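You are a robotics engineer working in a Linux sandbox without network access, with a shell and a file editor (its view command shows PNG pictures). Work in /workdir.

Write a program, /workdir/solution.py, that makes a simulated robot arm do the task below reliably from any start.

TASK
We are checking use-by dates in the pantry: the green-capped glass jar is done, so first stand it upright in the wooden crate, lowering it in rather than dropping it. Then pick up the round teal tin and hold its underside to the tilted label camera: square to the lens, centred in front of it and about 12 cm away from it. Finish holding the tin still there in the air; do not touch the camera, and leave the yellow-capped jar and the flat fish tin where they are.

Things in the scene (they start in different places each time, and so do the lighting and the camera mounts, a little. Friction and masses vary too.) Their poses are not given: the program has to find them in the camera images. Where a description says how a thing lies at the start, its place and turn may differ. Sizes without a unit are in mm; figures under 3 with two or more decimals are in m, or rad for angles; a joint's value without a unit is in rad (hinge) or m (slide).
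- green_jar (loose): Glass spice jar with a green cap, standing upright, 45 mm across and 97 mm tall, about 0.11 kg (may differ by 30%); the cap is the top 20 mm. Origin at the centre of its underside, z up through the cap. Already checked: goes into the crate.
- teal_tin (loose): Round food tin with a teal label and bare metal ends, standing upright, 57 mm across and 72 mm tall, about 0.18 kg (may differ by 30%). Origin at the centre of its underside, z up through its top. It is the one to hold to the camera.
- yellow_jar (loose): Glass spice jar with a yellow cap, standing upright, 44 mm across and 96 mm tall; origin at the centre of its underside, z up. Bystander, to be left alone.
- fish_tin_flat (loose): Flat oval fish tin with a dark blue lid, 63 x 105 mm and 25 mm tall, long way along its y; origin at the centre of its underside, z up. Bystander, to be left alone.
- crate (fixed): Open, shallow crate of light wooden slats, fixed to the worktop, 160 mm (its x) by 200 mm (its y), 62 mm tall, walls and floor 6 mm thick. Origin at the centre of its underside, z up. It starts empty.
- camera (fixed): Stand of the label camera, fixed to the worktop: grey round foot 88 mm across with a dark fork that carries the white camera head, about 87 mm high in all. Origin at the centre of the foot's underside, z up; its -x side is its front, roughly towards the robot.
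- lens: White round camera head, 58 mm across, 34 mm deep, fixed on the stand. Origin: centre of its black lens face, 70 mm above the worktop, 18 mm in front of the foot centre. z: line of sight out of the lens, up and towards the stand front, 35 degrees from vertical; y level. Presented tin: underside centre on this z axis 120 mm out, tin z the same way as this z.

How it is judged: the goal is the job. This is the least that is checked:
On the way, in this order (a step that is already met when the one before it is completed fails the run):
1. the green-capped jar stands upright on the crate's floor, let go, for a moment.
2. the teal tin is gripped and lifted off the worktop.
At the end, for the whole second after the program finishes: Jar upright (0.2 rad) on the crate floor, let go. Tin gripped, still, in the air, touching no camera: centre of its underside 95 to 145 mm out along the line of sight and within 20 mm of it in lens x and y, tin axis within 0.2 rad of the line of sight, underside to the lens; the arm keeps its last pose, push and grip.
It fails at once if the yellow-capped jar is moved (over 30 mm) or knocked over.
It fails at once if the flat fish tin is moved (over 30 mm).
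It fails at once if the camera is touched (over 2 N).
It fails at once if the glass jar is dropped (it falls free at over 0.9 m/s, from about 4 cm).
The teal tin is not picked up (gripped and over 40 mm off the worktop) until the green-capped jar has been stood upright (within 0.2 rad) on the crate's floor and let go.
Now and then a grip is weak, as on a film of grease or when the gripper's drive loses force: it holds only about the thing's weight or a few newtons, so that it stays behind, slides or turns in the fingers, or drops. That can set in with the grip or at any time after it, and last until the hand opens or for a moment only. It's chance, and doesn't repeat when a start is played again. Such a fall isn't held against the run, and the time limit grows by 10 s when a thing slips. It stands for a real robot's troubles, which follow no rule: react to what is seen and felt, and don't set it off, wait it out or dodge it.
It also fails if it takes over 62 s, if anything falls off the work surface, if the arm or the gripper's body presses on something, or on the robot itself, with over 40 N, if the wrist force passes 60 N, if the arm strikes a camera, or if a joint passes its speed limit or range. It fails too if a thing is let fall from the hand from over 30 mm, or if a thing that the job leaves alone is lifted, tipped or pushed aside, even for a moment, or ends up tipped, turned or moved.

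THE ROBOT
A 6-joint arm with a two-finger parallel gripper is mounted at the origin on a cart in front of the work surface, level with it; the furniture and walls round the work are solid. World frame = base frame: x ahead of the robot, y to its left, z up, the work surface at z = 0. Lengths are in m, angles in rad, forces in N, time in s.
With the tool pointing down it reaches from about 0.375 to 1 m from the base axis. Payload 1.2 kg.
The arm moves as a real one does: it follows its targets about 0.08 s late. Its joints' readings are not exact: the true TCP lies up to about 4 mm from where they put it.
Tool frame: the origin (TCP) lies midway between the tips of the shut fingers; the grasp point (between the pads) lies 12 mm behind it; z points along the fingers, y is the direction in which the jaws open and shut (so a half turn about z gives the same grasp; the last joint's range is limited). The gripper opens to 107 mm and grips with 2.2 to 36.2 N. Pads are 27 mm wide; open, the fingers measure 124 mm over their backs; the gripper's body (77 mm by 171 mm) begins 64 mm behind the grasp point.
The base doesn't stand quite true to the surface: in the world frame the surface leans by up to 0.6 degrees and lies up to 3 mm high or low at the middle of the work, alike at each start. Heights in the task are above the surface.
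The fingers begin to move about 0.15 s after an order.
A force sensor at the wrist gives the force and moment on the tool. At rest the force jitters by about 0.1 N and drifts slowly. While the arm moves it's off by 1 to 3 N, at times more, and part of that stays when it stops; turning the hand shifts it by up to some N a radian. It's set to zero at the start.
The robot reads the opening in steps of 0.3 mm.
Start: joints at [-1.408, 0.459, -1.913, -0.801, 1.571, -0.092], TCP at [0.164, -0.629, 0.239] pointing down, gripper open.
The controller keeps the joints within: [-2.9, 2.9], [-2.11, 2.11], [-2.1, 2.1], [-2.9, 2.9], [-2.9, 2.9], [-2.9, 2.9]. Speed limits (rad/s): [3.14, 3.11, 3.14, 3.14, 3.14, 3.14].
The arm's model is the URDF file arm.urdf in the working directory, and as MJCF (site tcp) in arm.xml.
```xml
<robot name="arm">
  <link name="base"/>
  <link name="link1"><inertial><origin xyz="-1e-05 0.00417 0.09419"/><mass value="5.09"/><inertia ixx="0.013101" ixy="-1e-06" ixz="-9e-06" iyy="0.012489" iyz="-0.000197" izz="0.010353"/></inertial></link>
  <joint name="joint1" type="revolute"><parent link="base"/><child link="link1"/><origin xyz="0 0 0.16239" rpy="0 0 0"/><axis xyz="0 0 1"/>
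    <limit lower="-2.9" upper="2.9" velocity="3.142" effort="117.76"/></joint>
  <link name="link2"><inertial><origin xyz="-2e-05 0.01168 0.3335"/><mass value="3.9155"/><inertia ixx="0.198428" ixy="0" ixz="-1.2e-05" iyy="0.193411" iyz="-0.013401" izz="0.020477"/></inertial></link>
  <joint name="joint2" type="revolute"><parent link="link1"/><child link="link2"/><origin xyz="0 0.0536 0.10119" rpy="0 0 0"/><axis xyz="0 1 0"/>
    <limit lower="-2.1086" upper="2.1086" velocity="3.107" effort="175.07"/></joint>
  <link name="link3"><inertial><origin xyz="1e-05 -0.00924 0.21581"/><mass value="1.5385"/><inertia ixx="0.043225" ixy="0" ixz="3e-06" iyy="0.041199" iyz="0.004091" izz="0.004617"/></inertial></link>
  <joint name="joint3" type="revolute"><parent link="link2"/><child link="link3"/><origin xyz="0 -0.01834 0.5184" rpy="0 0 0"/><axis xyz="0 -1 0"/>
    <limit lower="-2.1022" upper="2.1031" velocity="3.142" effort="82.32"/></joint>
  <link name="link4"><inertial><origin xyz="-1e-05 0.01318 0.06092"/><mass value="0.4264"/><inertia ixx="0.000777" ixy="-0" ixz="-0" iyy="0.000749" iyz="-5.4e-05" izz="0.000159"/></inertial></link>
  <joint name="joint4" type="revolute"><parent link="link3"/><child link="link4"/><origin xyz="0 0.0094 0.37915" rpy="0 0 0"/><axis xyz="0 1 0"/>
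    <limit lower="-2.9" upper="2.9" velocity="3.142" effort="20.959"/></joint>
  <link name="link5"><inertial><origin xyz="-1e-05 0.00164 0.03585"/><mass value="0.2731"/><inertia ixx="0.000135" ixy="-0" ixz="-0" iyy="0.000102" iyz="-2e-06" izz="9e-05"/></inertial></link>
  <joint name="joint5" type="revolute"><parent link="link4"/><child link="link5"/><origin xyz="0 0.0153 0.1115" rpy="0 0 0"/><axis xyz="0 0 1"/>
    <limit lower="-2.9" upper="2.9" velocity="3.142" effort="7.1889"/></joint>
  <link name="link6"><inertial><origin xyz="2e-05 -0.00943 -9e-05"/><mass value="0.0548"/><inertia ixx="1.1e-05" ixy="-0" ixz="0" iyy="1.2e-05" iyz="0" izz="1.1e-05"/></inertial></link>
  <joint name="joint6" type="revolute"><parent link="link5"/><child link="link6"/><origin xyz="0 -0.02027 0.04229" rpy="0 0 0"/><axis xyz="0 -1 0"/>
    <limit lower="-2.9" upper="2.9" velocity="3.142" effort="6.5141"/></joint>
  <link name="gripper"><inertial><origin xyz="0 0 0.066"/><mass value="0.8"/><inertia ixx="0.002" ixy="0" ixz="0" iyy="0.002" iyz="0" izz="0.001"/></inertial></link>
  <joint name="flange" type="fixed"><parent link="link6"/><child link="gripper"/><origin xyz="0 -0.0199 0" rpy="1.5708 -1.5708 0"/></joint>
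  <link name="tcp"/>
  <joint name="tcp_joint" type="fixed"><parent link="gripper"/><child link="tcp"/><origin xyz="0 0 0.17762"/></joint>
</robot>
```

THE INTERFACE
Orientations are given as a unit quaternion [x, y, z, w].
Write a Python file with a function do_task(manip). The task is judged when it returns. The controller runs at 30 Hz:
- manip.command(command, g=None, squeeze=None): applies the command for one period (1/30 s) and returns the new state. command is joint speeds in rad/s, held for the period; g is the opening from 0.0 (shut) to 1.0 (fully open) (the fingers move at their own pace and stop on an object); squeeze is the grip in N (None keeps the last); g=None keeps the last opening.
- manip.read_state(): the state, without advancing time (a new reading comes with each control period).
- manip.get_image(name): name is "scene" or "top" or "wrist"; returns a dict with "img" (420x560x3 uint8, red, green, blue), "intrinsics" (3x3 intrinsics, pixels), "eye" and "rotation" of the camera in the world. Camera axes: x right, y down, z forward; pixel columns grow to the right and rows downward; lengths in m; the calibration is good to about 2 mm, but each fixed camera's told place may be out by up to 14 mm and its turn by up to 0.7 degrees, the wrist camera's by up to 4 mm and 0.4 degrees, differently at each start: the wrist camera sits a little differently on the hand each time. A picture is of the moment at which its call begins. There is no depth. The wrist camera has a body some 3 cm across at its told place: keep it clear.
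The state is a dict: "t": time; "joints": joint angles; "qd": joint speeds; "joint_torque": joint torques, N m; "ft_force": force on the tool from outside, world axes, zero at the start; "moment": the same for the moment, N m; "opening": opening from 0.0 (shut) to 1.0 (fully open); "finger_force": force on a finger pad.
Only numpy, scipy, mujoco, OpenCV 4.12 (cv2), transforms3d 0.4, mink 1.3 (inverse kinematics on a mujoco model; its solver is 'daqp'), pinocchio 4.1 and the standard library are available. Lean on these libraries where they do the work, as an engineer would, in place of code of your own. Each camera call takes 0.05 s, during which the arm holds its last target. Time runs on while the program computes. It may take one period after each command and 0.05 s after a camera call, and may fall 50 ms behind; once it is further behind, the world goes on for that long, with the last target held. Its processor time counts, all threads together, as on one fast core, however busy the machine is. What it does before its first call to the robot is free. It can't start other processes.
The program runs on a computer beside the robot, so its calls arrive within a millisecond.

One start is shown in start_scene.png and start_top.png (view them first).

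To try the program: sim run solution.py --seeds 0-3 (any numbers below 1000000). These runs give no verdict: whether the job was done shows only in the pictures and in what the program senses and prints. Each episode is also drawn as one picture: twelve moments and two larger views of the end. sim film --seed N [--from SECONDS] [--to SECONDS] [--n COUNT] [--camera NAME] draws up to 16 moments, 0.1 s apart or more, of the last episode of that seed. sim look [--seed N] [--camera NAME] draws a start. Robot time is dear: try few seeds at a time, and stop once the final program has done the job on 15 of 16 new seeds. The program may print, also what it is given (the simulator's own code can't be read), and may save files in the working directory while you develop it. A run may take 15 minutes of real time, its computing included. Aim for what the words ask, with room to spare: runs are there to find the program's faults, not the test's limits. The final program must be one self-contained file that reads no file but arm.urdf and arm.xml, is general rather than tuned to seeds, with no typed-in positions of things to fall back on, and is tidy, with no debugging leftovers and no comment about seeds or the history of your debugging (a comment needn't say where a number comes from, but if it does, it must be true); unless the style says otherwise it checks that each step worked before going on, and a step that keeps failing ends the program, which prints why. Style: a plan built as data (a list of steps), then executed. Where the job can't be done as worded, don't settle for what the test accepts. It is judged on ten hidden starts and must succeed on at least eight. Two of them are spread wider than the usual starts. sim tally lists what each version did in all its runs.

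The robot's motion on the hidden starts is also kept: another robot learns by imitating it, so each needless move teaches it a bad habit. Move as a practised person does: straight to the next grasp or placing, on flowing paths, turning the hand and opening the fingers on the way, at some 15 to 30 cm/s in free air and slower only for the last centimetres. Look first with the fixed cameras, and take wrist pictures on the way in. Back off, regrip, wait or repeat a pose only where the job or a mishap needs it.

View /workdir/start_scene.png

View /workdir/start_top.png

```bash
cd /workdir; ls -la; cat arm.xml; sim --help; nproc
```

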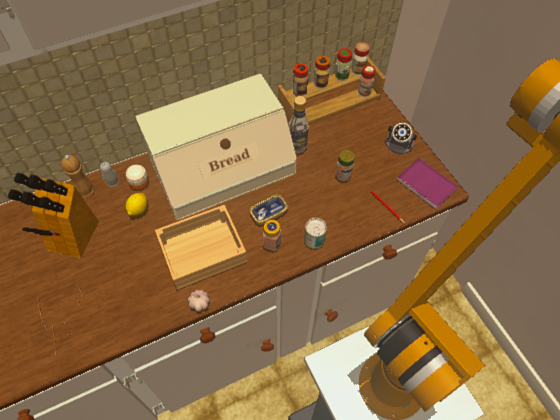

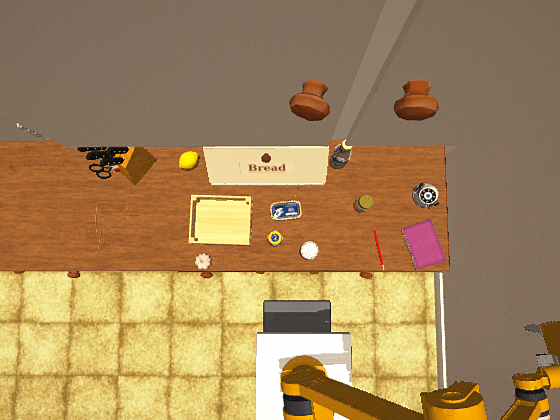

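```text
total 764
drwxr-xr-x  3 agent agent   4096 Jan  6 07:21 .
drwxr-xr-x 23 root  root    4096 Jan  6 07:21 ..
-rw-r--r--  1 agent agent   3038 Jan  1  1970 arm.urdf
-rw-r--r--  1 agent agent   2074 Jan  1  1970 arm.xml
drwxr-xr-x  2 agent agent   4096 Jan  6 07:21 pics
-rw-r--r--  1 agent agent 345056 Jan  1  1970 start_scene.png
-rw-r--r--  1 agent agent 411985 Jan  1  1970 start_top.png
<mujoco model="arm">
  <compiler angle="radian" eulerseq="XYZ"/>
  <worldbody>
    <body name="link1" pos="0 0 0.16239" euler="0 0 0">
      <joint name="joint1" axis="0 0 1" range="-2.9 2.9" armature="2.62"/>
      <inertial pos="-1e-05 0.00417 0.09419" mass="5.09" fullinertia="0.013101 0.012489 0.010353 -1e-06 -9e-06 -0.000197"/>
      <body name="link2" pos="0 0.0536 0.10119" euler="0 0 0">
        <joint name="joint2" axis="0 1 0" range="-2.1086 2.1086" armature="6.61"/>
        <inertial pos="-2e-05 0.01168 0.3335" mass="3.9155" fullinertia="0.198428 0.193411 0.020477 0 -1.2e-05 -0.013401"/>
        <body name="link3" pos="0 -0.01834 0.5184" euler="0 0 0">
          <joint name="joint3" axis="0 -1 0" range="-2.1022 2.1031" armature="0.94"/>
          <inertial pos="1e-05 -0.00924 0.21581" mass="1.5385" fullinertia="0.043225 0.041199 0.004617 0 3e-06 0.004091"/>
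          <body name="link4" pos="0 0.0094 0.37915" euler="0 0 0">
            <joint name="joint4" axis="0 1 0" range="-2.9 2.9" armature="0.122"/>
            <inertial pos="-1e-05 0.01318 0.06092" mass="0.4264" fullinertia="0.000777 0.000749 0.000159 -0 -0 -5.4e-05"/>
            <body name="link5" pos="0 0.0153 0.1115" euler="0 0 0">
              <joint name="joint5" axis="0 0 1" range="-2.9 2.9" armature="0.0224"/>
              <inertial pos="-1e-05 0.00164 0.03585" mass="0.2731" fullinertia="0.000135 0.000102 9e-05 -0 -0 -2e-06"/>
              <body name="link6" pos="0 -0.02027 0.04229" euler="0 0 0">
                <joint name="joint6" axis="0 -1 0" range="-2.9 2.9" armature="0.013"/>
                <inertial pos="2e-05 -0.00943 -9e-05" mass="0.0548" fullinertia="1.1e-05 1.2e-05 1.1e-05 -0 0 0"/>
                <body name="gripper" pos="0 -0.0199 0" euler="1.5708 -1.5708 0">
                  <inertial pos="0 0 0.066" mass="0.8" diaginertia="0.002 0.002 0.001"/>
                  <site name="tcp" pos="0 0 0.17762"/>
                </body>
              </body>
            </body>
          </body>
        </body>
      </body>
    </body>
  </worldbody>
</mujoco>usage: sim [-h] {run,look,film,tally} ...

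positional arguments:
  {run,look,film,tally}

options:
  -h, --help            show this help message and exit
4
```

```bash
cd /workdir; for c in run look film tally; do sim $c --help; done; sim look --seed 1; sim look --seed 2 --camera top; ls pics
```

```text
usage: sim run [-h] [--seeds SEEDS] [--film] program

positional arguments:
  program

options:
  -h, --help     show this help message and exit
  --seeds SEEDS
  --film
usage: sim look [-h] [--seed SEED] [--camera CAMERA]

options:
  -h, --help       show this help message and exit
  --seed SEED
  --camera CAMERA
usage: sim film [-h] [--seed SEED] [--from START] [--to STOP] [--n N]
                [--camera CAMERA]

options:
  -h, --help       show this help message and exit
  --seed SEED
  --from START
  --to STOP
  --n N
  --camera CAMERA
usage: sim tally [-h] [program]

positional arguments:
  program

options:
  -h, --help  show this help message and exit
picture: /workdir/pics/look_1.png
picture: /workdir/pics/look_2.png
look_1.png
look_2.png
```

```bash
cd /workdir; mkdir -p data; cat > cap.py <<'E'
import pickle,time,glob,numpy as np
def do_task(m):
    d={n:m.get_image(n) for n in ("scene","top","wrist")}
    d['state']=m.read_state()
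    k=len(glob.glob('data/start_*.pkl'))
    import os
    pickle.dump(d,open('data/start_%d.pkl'%int(time.time()*1000),'wb'))
    np.set_printoptions(precision=4,suppress=True)
    for n in ("scene","top","wrist"): print(n,d[n]['intrinsics'].tolist(),d[n]['eye'],np.array(d[n]['rotation']).round(3).tolist())
    print(d['state'])
E
time sim run cap.py --seeds 0-1; ls data pics
```

View /workdir/pics/look_1.png

```text
seed 0: ran (1.45 s)
  peaks (forces smoothed over 0.04 s; joint_speed as a share of its limit): {'wrist_N': 0.02, 'joint_speed': 0.0}
  printed:
    scene [[516.027507107577, 0.0, 275.6369298983524], [0.0, 516.027507107577, 205.72746088041413], [0.0, 0.0, 1.0]] [-0.1434  0.3614  1.2551] [-0.502, 0.821, -0.227, 0.15]
    top [[405.81997141045, 0.0, 279.59640791485333], [0.0, 405.81997141045, 213.62719184067285], [0.0, 0.0, 1.0]] [0.4228 0.084  1.3811] [-0.705, 0.707, -0.037, 0.037]
    wrist [[391.78483957232254, 0.0, 286.75839175775536], [0.0, 391.78483957232254, 209.985208829158], [0.0, 0.0, 1.0]] [ 0.1984 -0.7024  0.3959] [-0.126, 0.981, 0.145, -0.019]
    {'t': 0.15, 'joints': array([-1.4084,  0.4591, -1.9129, -0.8   ,  1.5708, -0.0924]), 'qd': array([-0.002 , -0.001 , -0.0023,  0.0002, -0.0012, -0.0002]), 'joint_torque': array([  0.0866, -20.9352,   8.9244,  -1.947 ,   0.0131,   0.0092]), 'ft_force': array([-0.0158,  0.1057, -0.066 ]), 'moment': array([-0.    ,  0.0066, -0.0072]), 'finger_force': 0.0, 'opening': 1.0011052828774825}
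seed 1: ran (1.45 s)
  peaks (forces smoothed over 0.04 s; joint_speed as a share of its limit): {'wrist_N': 0.02, 'joint_speed': 0.0}
  printed:
    scene [[516.027507107577, 0.0, 275.6369298983524], [0.0, 516.027507107577, 205.72746088041413], [0.0, 0.0, 1.0]] [-0.1238  0.3821  1.25  ] [-0.524, 0.804, -0.232, 0.156]
    top [[405.81997141045, 0.0, 279.59640791485333], [0.0, 405.81997141045, 213.62719184067285], [0.0, 0.0, 1.0]] [0.4126 0.0764 1.3703] [-0.7, 0.713, -0.029, 0.029]
    wrist [[391.78483957232254, 0.0, 286.75839175775536], [0.0, 391.78483957232254, 209.985208829158], [0.0, 0.0, 1.0]] [ 0.1984 -0.7024  0.3959] [-0.126, 0.981, 0.145, -0.019]
    {'t': 0.15, 'joints': array([-1.4084,  0.4591, -1.9129, -0.8   ,  1.5708, -0.0924]), 'qd': array([-0.0009,  0.0001,  0.0004, -0.0036, -0.0011,  0.0001]), 'joint_torque': array([  0.0965, -20.9206,   8.9388,  -1.9432,   0.0098,  -0.0093]), 'ft_force': array([0.0817, 0.0092, 0.0149]), 'moment': array([-0.0012, -0.005 ,  0.0099]), 'finger_force': 0.0, 'opening': 1.0011052828774825}
2 run
data:
start_1799220102115.pkl
start_1799220103528.pkl

pics:
look_1.png
look_2.png

real	0m5.239s
user	0m0.046s
sys	0m0.001s
```

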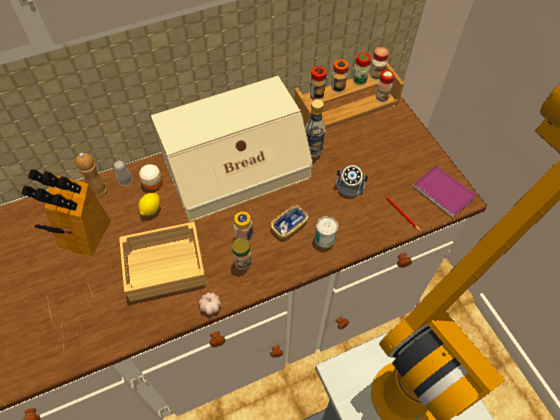

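```bash
cd /workdir; sed -i '/print/d' cap.py; sim run cap.py --seeds 2-15 >/dev/null; python3 - <<'E'
import glob,os,pickle,cv2,numpy as np
fs=sorted(glob.glob('data/start_*.pkl'))
for i,f in enumerate(fs): os.rename(f,'data/s%d.pkl'%i)
D=[pickle.load(open('data/s%d.pkl'%i,'rb')) for i in range(len(fs))]
print(len(D))
t=[cv2.resize(d['top']['img'][120:290,130:470],None,fx=1.5,fy=1.5,interpolation=cv2.INTER_CUBIC) for d in D]
cv2.imwrite('pics/tops.png',np.vstack([np.hstack(t[i:i+4]) for i in range(0,16,4)])[...,::-1])
t=[cv2.resize(d['scene']['img'][80:330,90:490],None,fx=1.25,fy=1.25,interpolation=cv2.INTER_CUBIC) for d in D]
cv2.imwrite('pics/scenes.png',np.vstack([np.hstack(t[i:i+4]) for i in range(0,16,4)])[...,::-1])
cv2.imwrite('pics/w.png',D[0]['wrist']['img'][...,::-1])
E
```

View /workdir/pics/tops.png

View /workdir/pics/scenes.png

View /workdir/pics/w.png

```text
16
```

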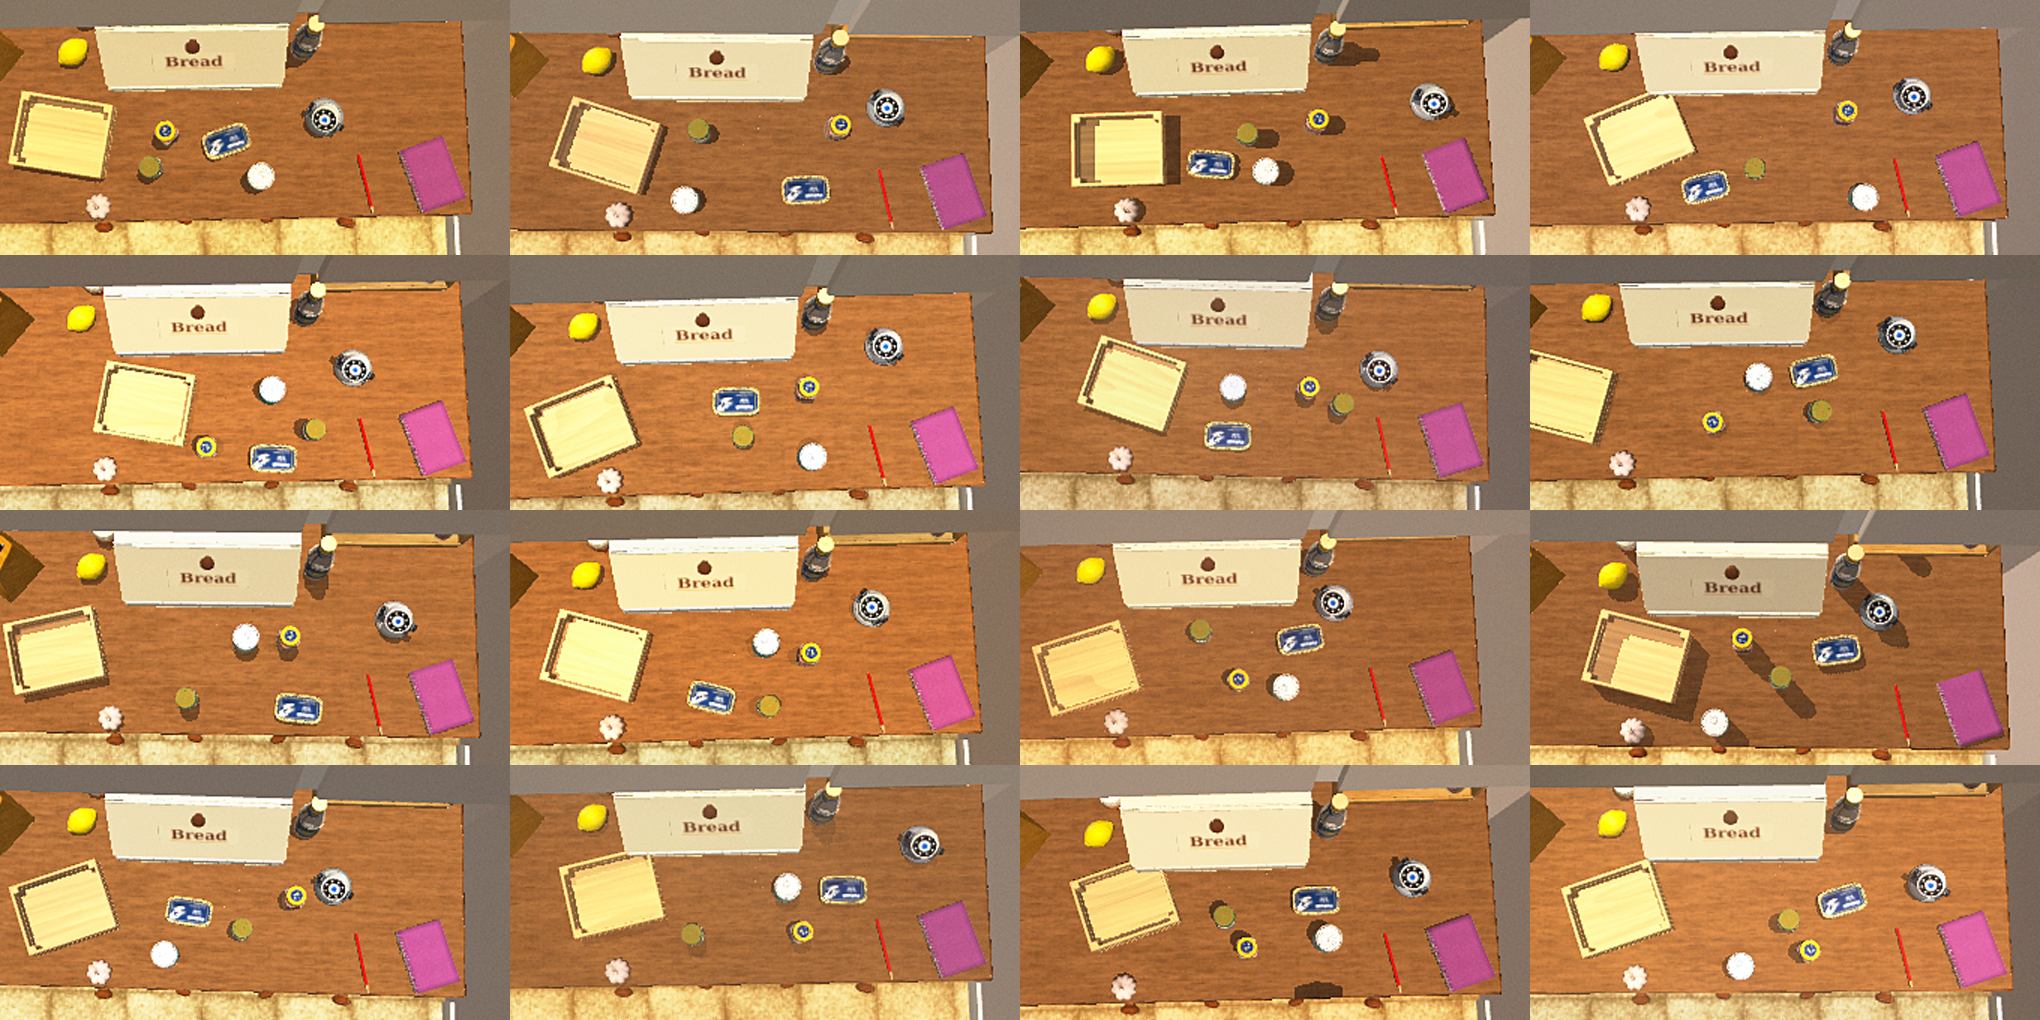

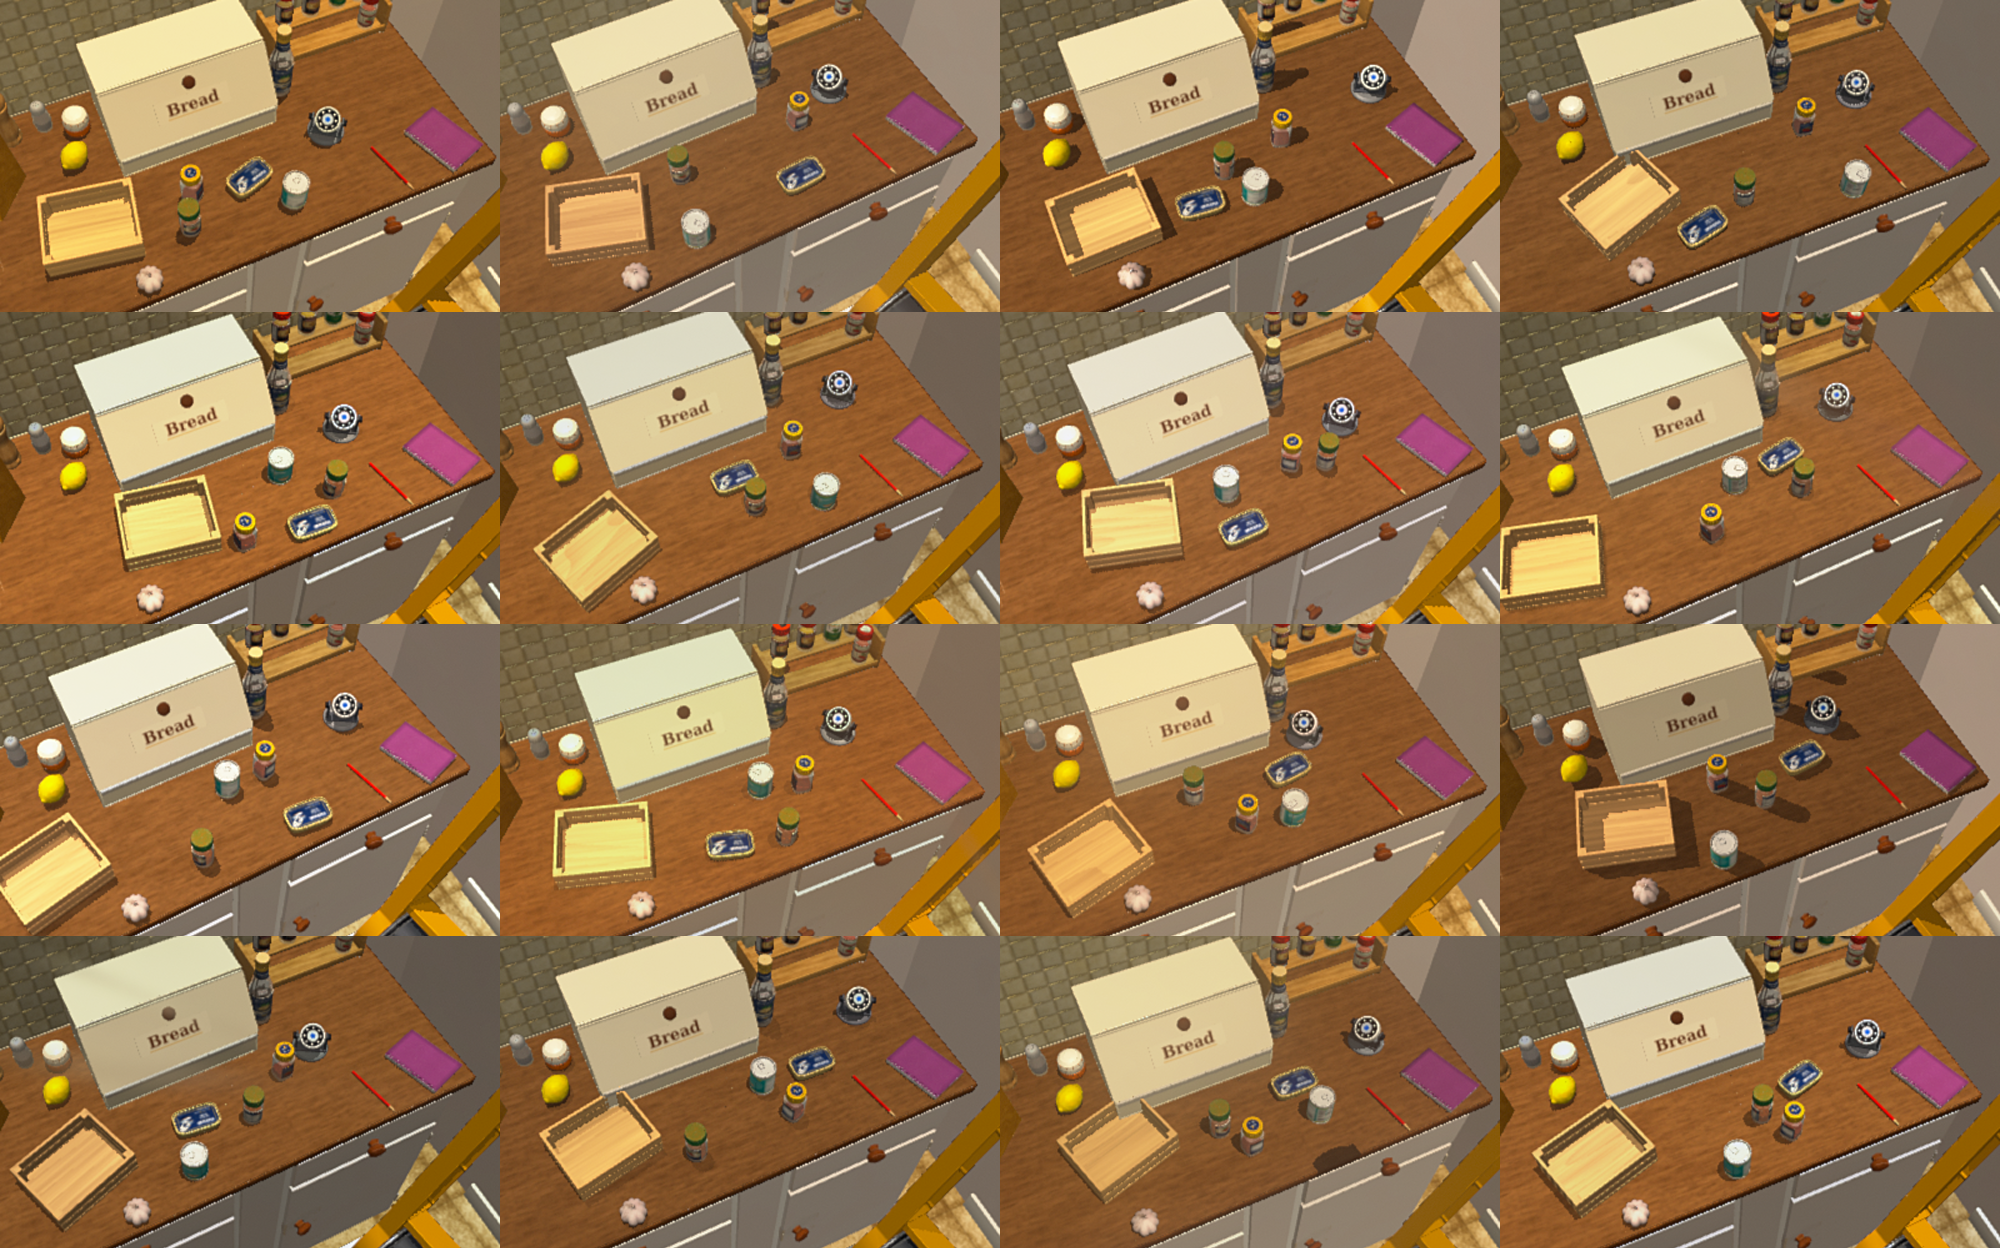

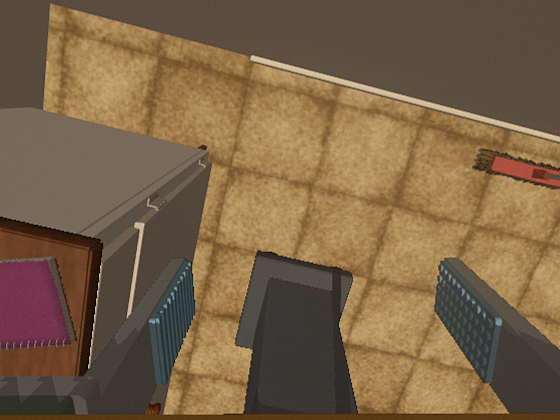

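```bash
cd /workdir; cat > geo.py <<'E'
import pickle,cv2,numpy as np,mujoco
from scipy.spatial.transform import Rotation as Ro
np.set_printoptions(precision=4,suppress=True)
D=[pickle.load(open('data/s%d.pkl'%i,'rb')) for i in range(16)]
m=mujoco.MjModel.from_xml_path('arm.xml');d=mujoco.MjData(m)
def fk(q):
    d.qpos[:]=q;mujoco.mj_kinematics(m,d);return d.site_xpos[0].copy(),d.site_xmat[0].reshape(3,3).copy()
def ray(c,u,v):
    return Ro.from_quat(c['rotation']).apply(np.linalg.solve(c['intrinsics'],[u,v,1]))
def hit(c,u,v,z):
    r=ray(c,u,v);return c['eye']+r*(z-c['eye'][2])/r[2]
def proj(c,P):
    p=Ro.from_quat(c['rotation']).inv().apply(P-c['eye'])@np.array(c['intrinsics']).T
    return p[...,:2]/p[...,2:]
def rect(c,z,x=(0.25,1.0),y=(-.6,.7),s=0.001):
    X,Y=np.meshgrid(np.arange(x[1],x[0],-s),np.arange(y[1],y[0],-s),indexing='ij')
    uv=proj(c,np.stack([X,Y,X*0+z],-1).reshape(-1,3)).reshape(*X.shape,2).astype('f4')
    return cv2.remap(c['img'],uv[...,0],uv[...,1],cv2.INTER_CUBIC)
if __name__=='__main__':
    for k in range(3):
        p,R=fk(D[k]['state']['joints']);c=D[k]['wrist']
        print(p,R);print(R.T@(c['eye']-p));print(R.T@Ro.from_quat(c['rotation']).as_matrix())
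    ims=[]
    for n in('top','scene'):
        im=rect(D[0][n],0)
        for x in np.arange(.3,1,.1): cv2.line(im,(0,int((1-x)*1000)),(1300,int((1-x)*1000)),(0,255,255));cv2.putText(im,'%.1f'%x,(0,int((1-x)*1000)),0,.5,(255,255,255))
        for y in np.arange(-.5,.7,.1): cv2.line(im,(int((.7-y)*1000),0),(int((.7-y)*1000),750),(0,255,255));cv2.putText(im,'%.1f'%y,(int((.7-y)*1000),20),0,.5,(255,255,255))
        ims.append(im)
    cv2.imwrite('pics/r.png',np.vstack(ims)[...,::-1])
    cv2.imwrite('pics/big.png',np.vstack([cv2.resize(D[0][n]['img'],None,fx=2.4,fy=2.4,interpolation=cv2.INTER_CUBIC) for n in('top','scene')])[...,::-1])
E
python3 geo.py
```

View /workdir/pics/r.png

View /workdir/pics/big.png

```text
[ 0.1638 -0.6289  0.238 ] [[ 0.252  -0.9677 -0.0002]
 [-0.9677 -0.252   0.0012]
 [-0.0012 -0.0001 -1.    ]]
[ 0.0797 -0.0149 -0.158 ]
[[ 0.0011 -0.9573 -0.2892]
 [ 1.      0.0009  0.0008]
 [-0.0005 -0.2892  0.9573]]
[ 0.1638 -0.6289  0.238 ] [[ 0.2521 -0.9677 -0.0002]
 [-0.9677 -0.2521  0.0012]
 [-0.0012 -0.0001 -1.    ]]
[ 0.0797 -0.0149 -0.158 ]
[[ 0.001  -0.9573 -0.2891]
 [ 1.      0.0008  0.0008]
 [-0.0005 -0.2891  0.9573]]
[ 0.1638 -0.6289  0.238 ] [[ 0.2521 -0.9677 -0.0002]
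 [-0.9677 -0.2521  0.0011]
 [-0.0011 -0.0001 -1.    ]]
[ 0.0797 -0.0149 -0.158 ]
[[ 0.001  -0.9573 -0.2892]
 [ 1.      0.0008  0.0008]
 [-0.0005 -0.2892  0.9573]]
```

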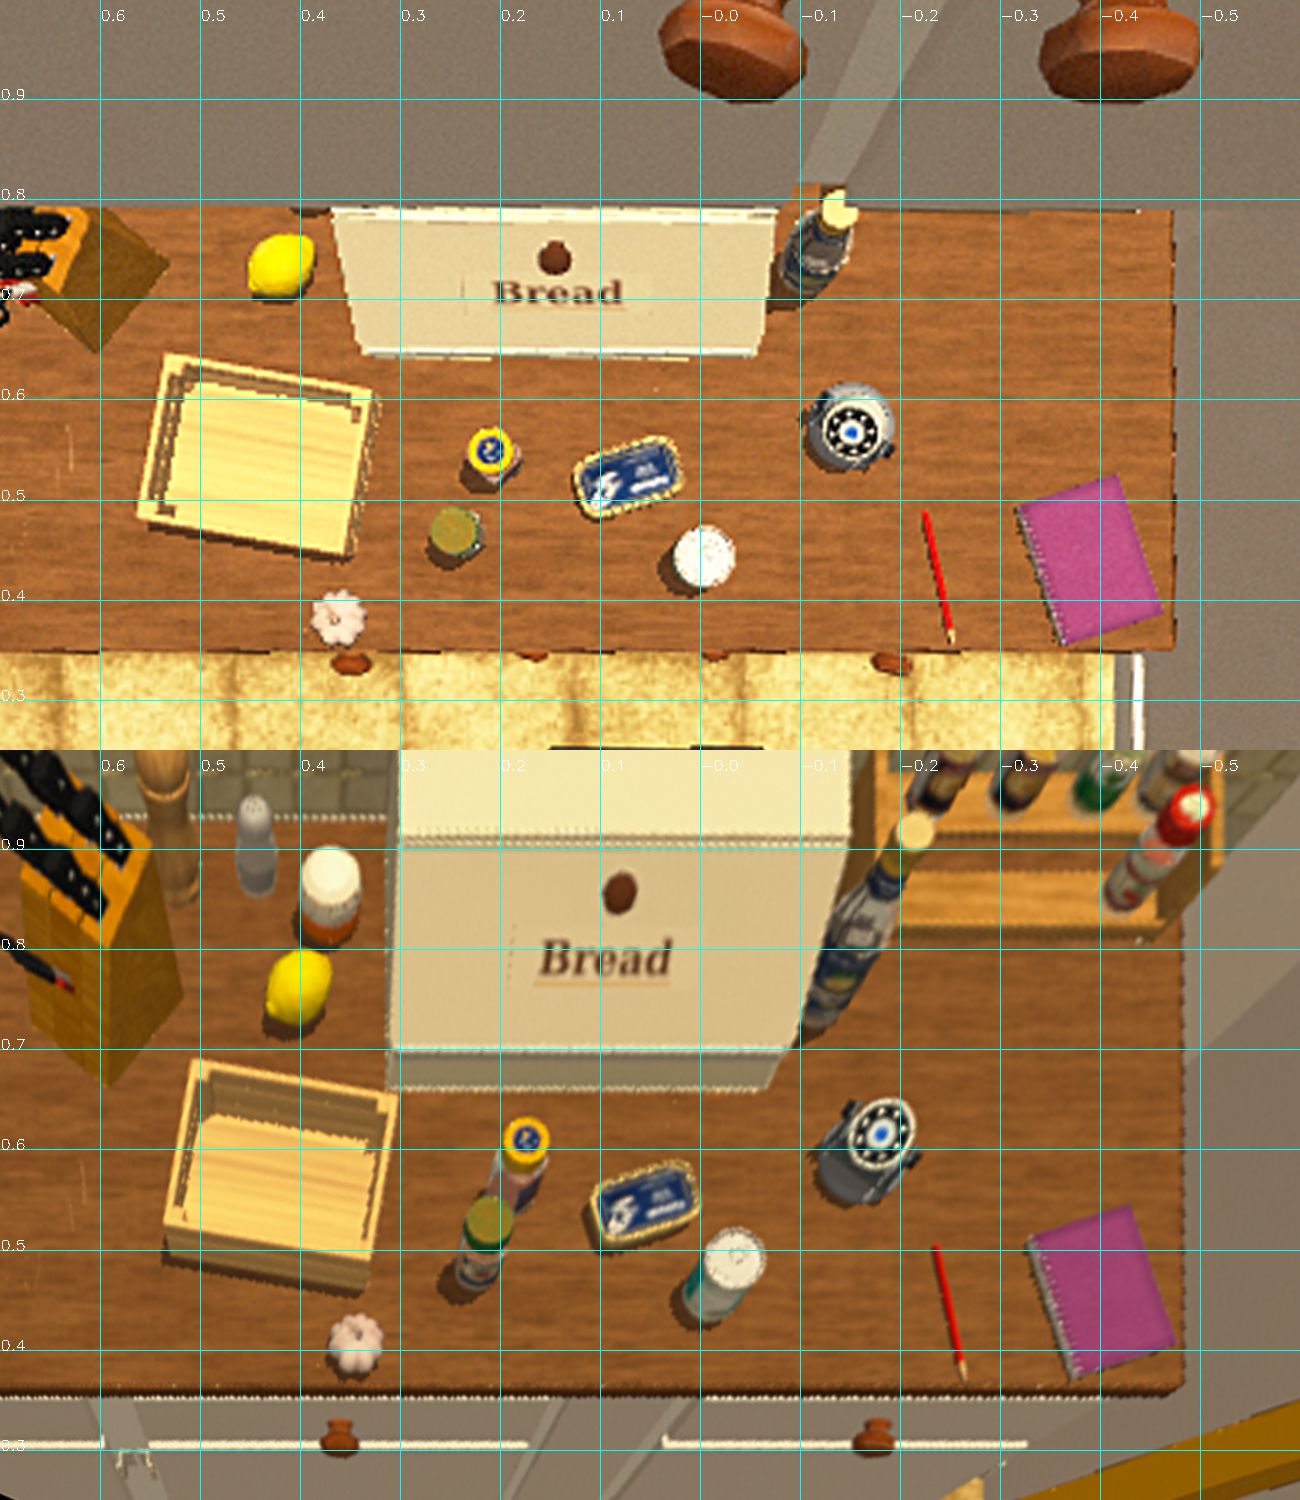

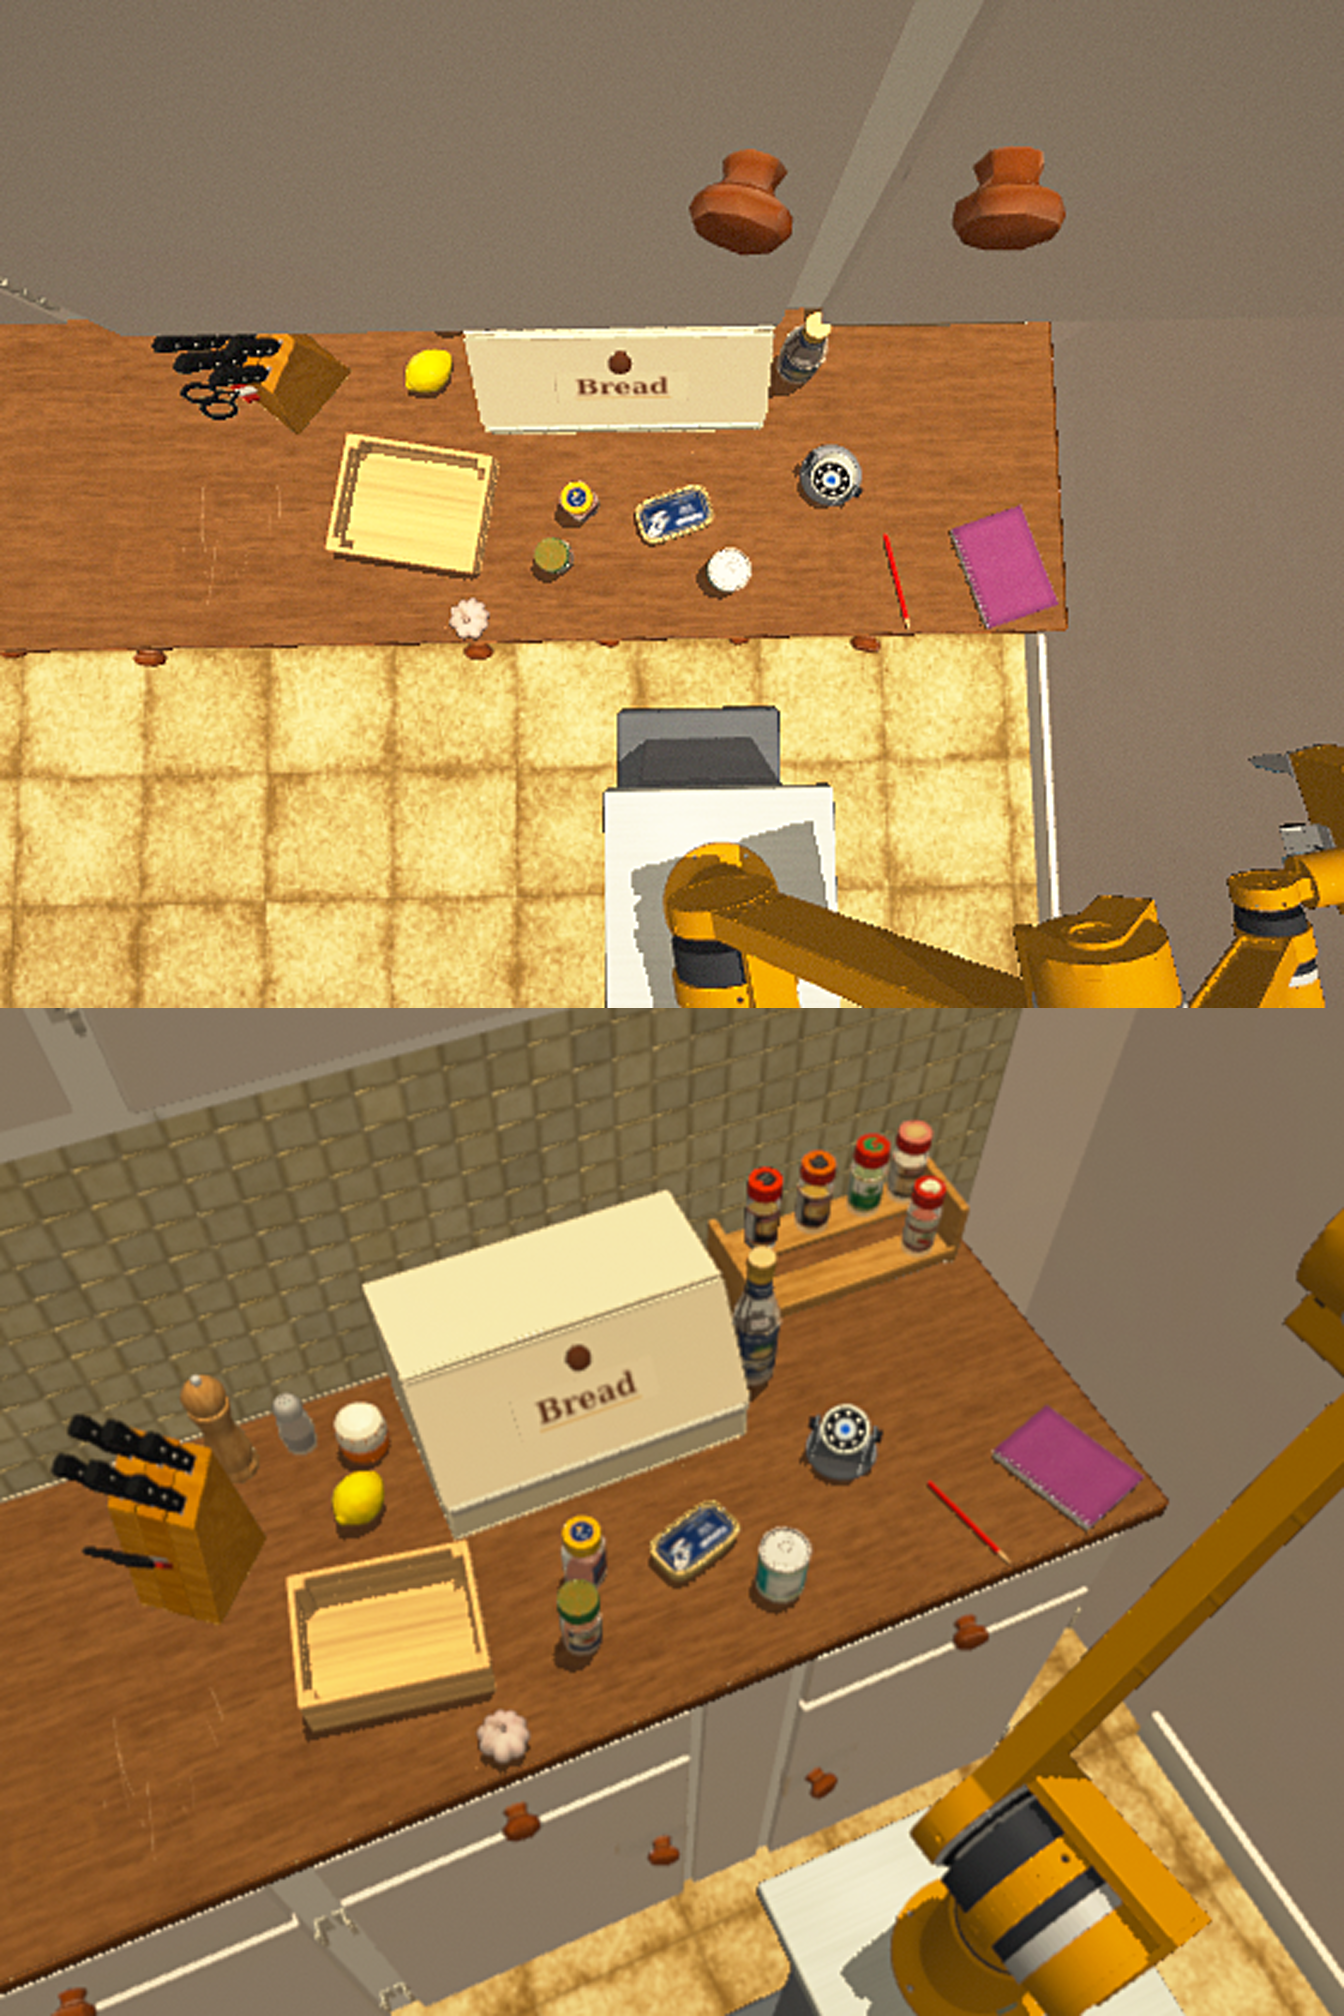

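```bash
cd /workdir; cat > tri.py <<'E'
from geo import *
T,S=D[0]['top'],D[0]['scene']
def tri(a,b):
    A=np.zeros((3,3));B=np.zeros(3)
    for c,(u,v) in((T,(a[0]/2.4,a[1]/2.4)),(S,(b[0]/2.4,(b[1]-1008)/2.4))):
        r=ray(c,u-.3,v-.3);r/=np.linalg.norm(r);M=np.eye(3)-np.outer(r,r);A+=M;B+=M@c['eye']
    return np.linalg.solve(A,B)
for n,a,b in [('tin(.072)',(729,569),(785,1549)),('green(.097)',(551,556),(579,1600)),('binTL',(464,332),(409,1378)),('binTR',(774,327),(720,1274)),('binBL',(486,429),(452,1508)),('binBR',(766,425),(745,1407)),('knob',(620,362),(578,1357)),('bottle',(818,324),(762,1258)),('knife1',(155,343),(72,1422)),('knife2',(176,362),(56,1465)),('sciss',(182,392),(86,1552)),('block',(298,432),(219,1621)),('lemon',(428,371),(358,1497)),('garlic',(469,617),(503,1733))]: print(n,tri(a,b))
# cabinet edge: line along y
r1=ray(T,600/2.4,326/2.4)
for b in[(200,1105),(450,1035),(100,1135)]:
  r2=ray(S,b[0]/2.4,(b[1]-1008)/2.4)
  t=np.linalg.solve(np.array([r1[[0,2]],-r2[[0,2]]]).T,(S['eye']-T['eye'])[[0,2]]);print('cab',S['eye']+t[1]*r2)
print('wall base', hit(T,1040/2.4,700/2.4,-0.9),hit(S,1160/2.4,(1715-1008)/2.4,-0.9), hit(S,1030/2.4,(1300-1008)/2.4,0))
from scipy.optimize import least_squares
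for q0 in([0,.459,-1.913,-.8,1.571,0],[0,.7,-1.5,2.4,-1.571,0]):
  for r in(.4,.5,.6,.7,.75):
    def f(q):
        p,R=fk(q);return np.r_[p-[r,0,.05],R[:,2]-[0,0,-1],q[5]*.01]
    s=least_squares(f,q0,bounds=([-2.9,-2.11,-2.1,-2.9,-2.9,-2.9],[2.9,2.11,2.1,2.9,2.9,2.9]));print(r,s.x,round(s.cost,6),fk(s.x)[1][:,0],d.xpos[3],d.xpos[4])
E
python3 tri.py
```

```text
tin(.072) [0.4409 0.0009 0.1043]
green(.097) [0.4612 0.2287 0.1272]
binTL [0.7228 0.3126 0.2345]
binTR [ 0.7268 -0.0523  0.2253]
binBL [0.628  0.3124 0.1162]
binBR [ 0.6325 -0.0492  0.096 ]
knob [0.6903 0.1329 0.2139]
bottle [ 0.7293 -0.1053  0.2256]
knife1 [0.6805 0.6072 0.3726]
knife2 [0.6814 0.6309 0.3119]
sciss [0.6643 0.6619 0.2081]
block [0.6424 0.587  0.0396]
lemon [0.7185 0.4016 0.0655]
garlic [0.3843 0.3469 0.062 ]
cab [0.5969 0.3993 0.709 ]
cab [0.5966 0.2277 0.7099]
cab [0.5975 0.4646 0.7068]
wall base [ 0.1483 -0.767  -0.9   ] [ 0.3341 -0.8097 -0.9   ] [ 0.7015 -0.5064  0.    ]
0.4 [-0.0972  0.7405 -2.1    -1.2218  1.5664  0.0004] 0.022881 [ 0.9941 -0.0973 -0.0479] [0.3515 0.0012 0.6462] [ 0.4643 -0.0004  0.2841]
0.5 [-0.097   0.7619 -2.1    -1.2657  1.5684  0.0002] 0.006783 [ 0.995  -0.097  -0.0254] [0.3596 0.0004 0.6387] [ 0.4647 -0.0004  0.2742]
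0.6 [-0.097   0.7741 -2.1    -1.2992  1.5704  0.    ] 0.000178 [ 0.9953 -0.0968 -0.004 ] [0.3641 0.     0.6343] [ 0.4648 -0.0003  0.2686]
0.7 [-0.0858  0.8344 -1.8728 -1.1365  1.5708 -0.    ] 0.0 [ 0.9963 -0.0857  0.    ] [0.3857 0.0022 0.6117] [ 0.5455 -0.0021  0.2678]
0.75 [-0.08    0.8808 -1.7237 -1.0337  1.5708 -0.    ] 0.0 [ 0.9968 -0.08    0.    ] [0.4014 0.0032 0.5936] [ 0.5955 -0.003   0.2678]
0.4 [-0.1505  0.8393 -1.8565  2.0167 -1.5708 -0.    ] 0.0 [-0.9887  0.1499  0.    ] [ 0.3867 -0.023   0.6099] [ 0.5498 -0.0382  0.2678]
0.5 [-0.1202  0.942  -1.5447  2.2257 -1.5708  0.    ] 0.0 [-0.9928  0.1199 -0.    ] [ 0.4204 -0.0153  0.5685] [ 0.6508 -0.0336  0.2678]
0.6 [-0.1001  1.0803 -1.176   2.4562 -1.5708  0.    ] 0.0 [-0.995   0.0999 -0.    ] [ 0.4585 -0.0106  0.5078] [ 0.7515 -0.0306  0.2678]
0.7 [-0.0858  1.2916 -0.6536  2.7672 -1.5708  0.    ] 0.0 [-0.9963  0.0857 -0.    ] [ 0.4995 -0.0076  0.4064] [ 0.8519 -0.0284  0.2678]
0.75 [-0.0824  1.3967 -0.4087  2.9    -1.5712  0.0001] 0.00024 [-0.9966  0.0824 -0.007 ] [ 0.5117 -0.0069  0.3534] [ 0.88   -0.0279  0.2653]
```

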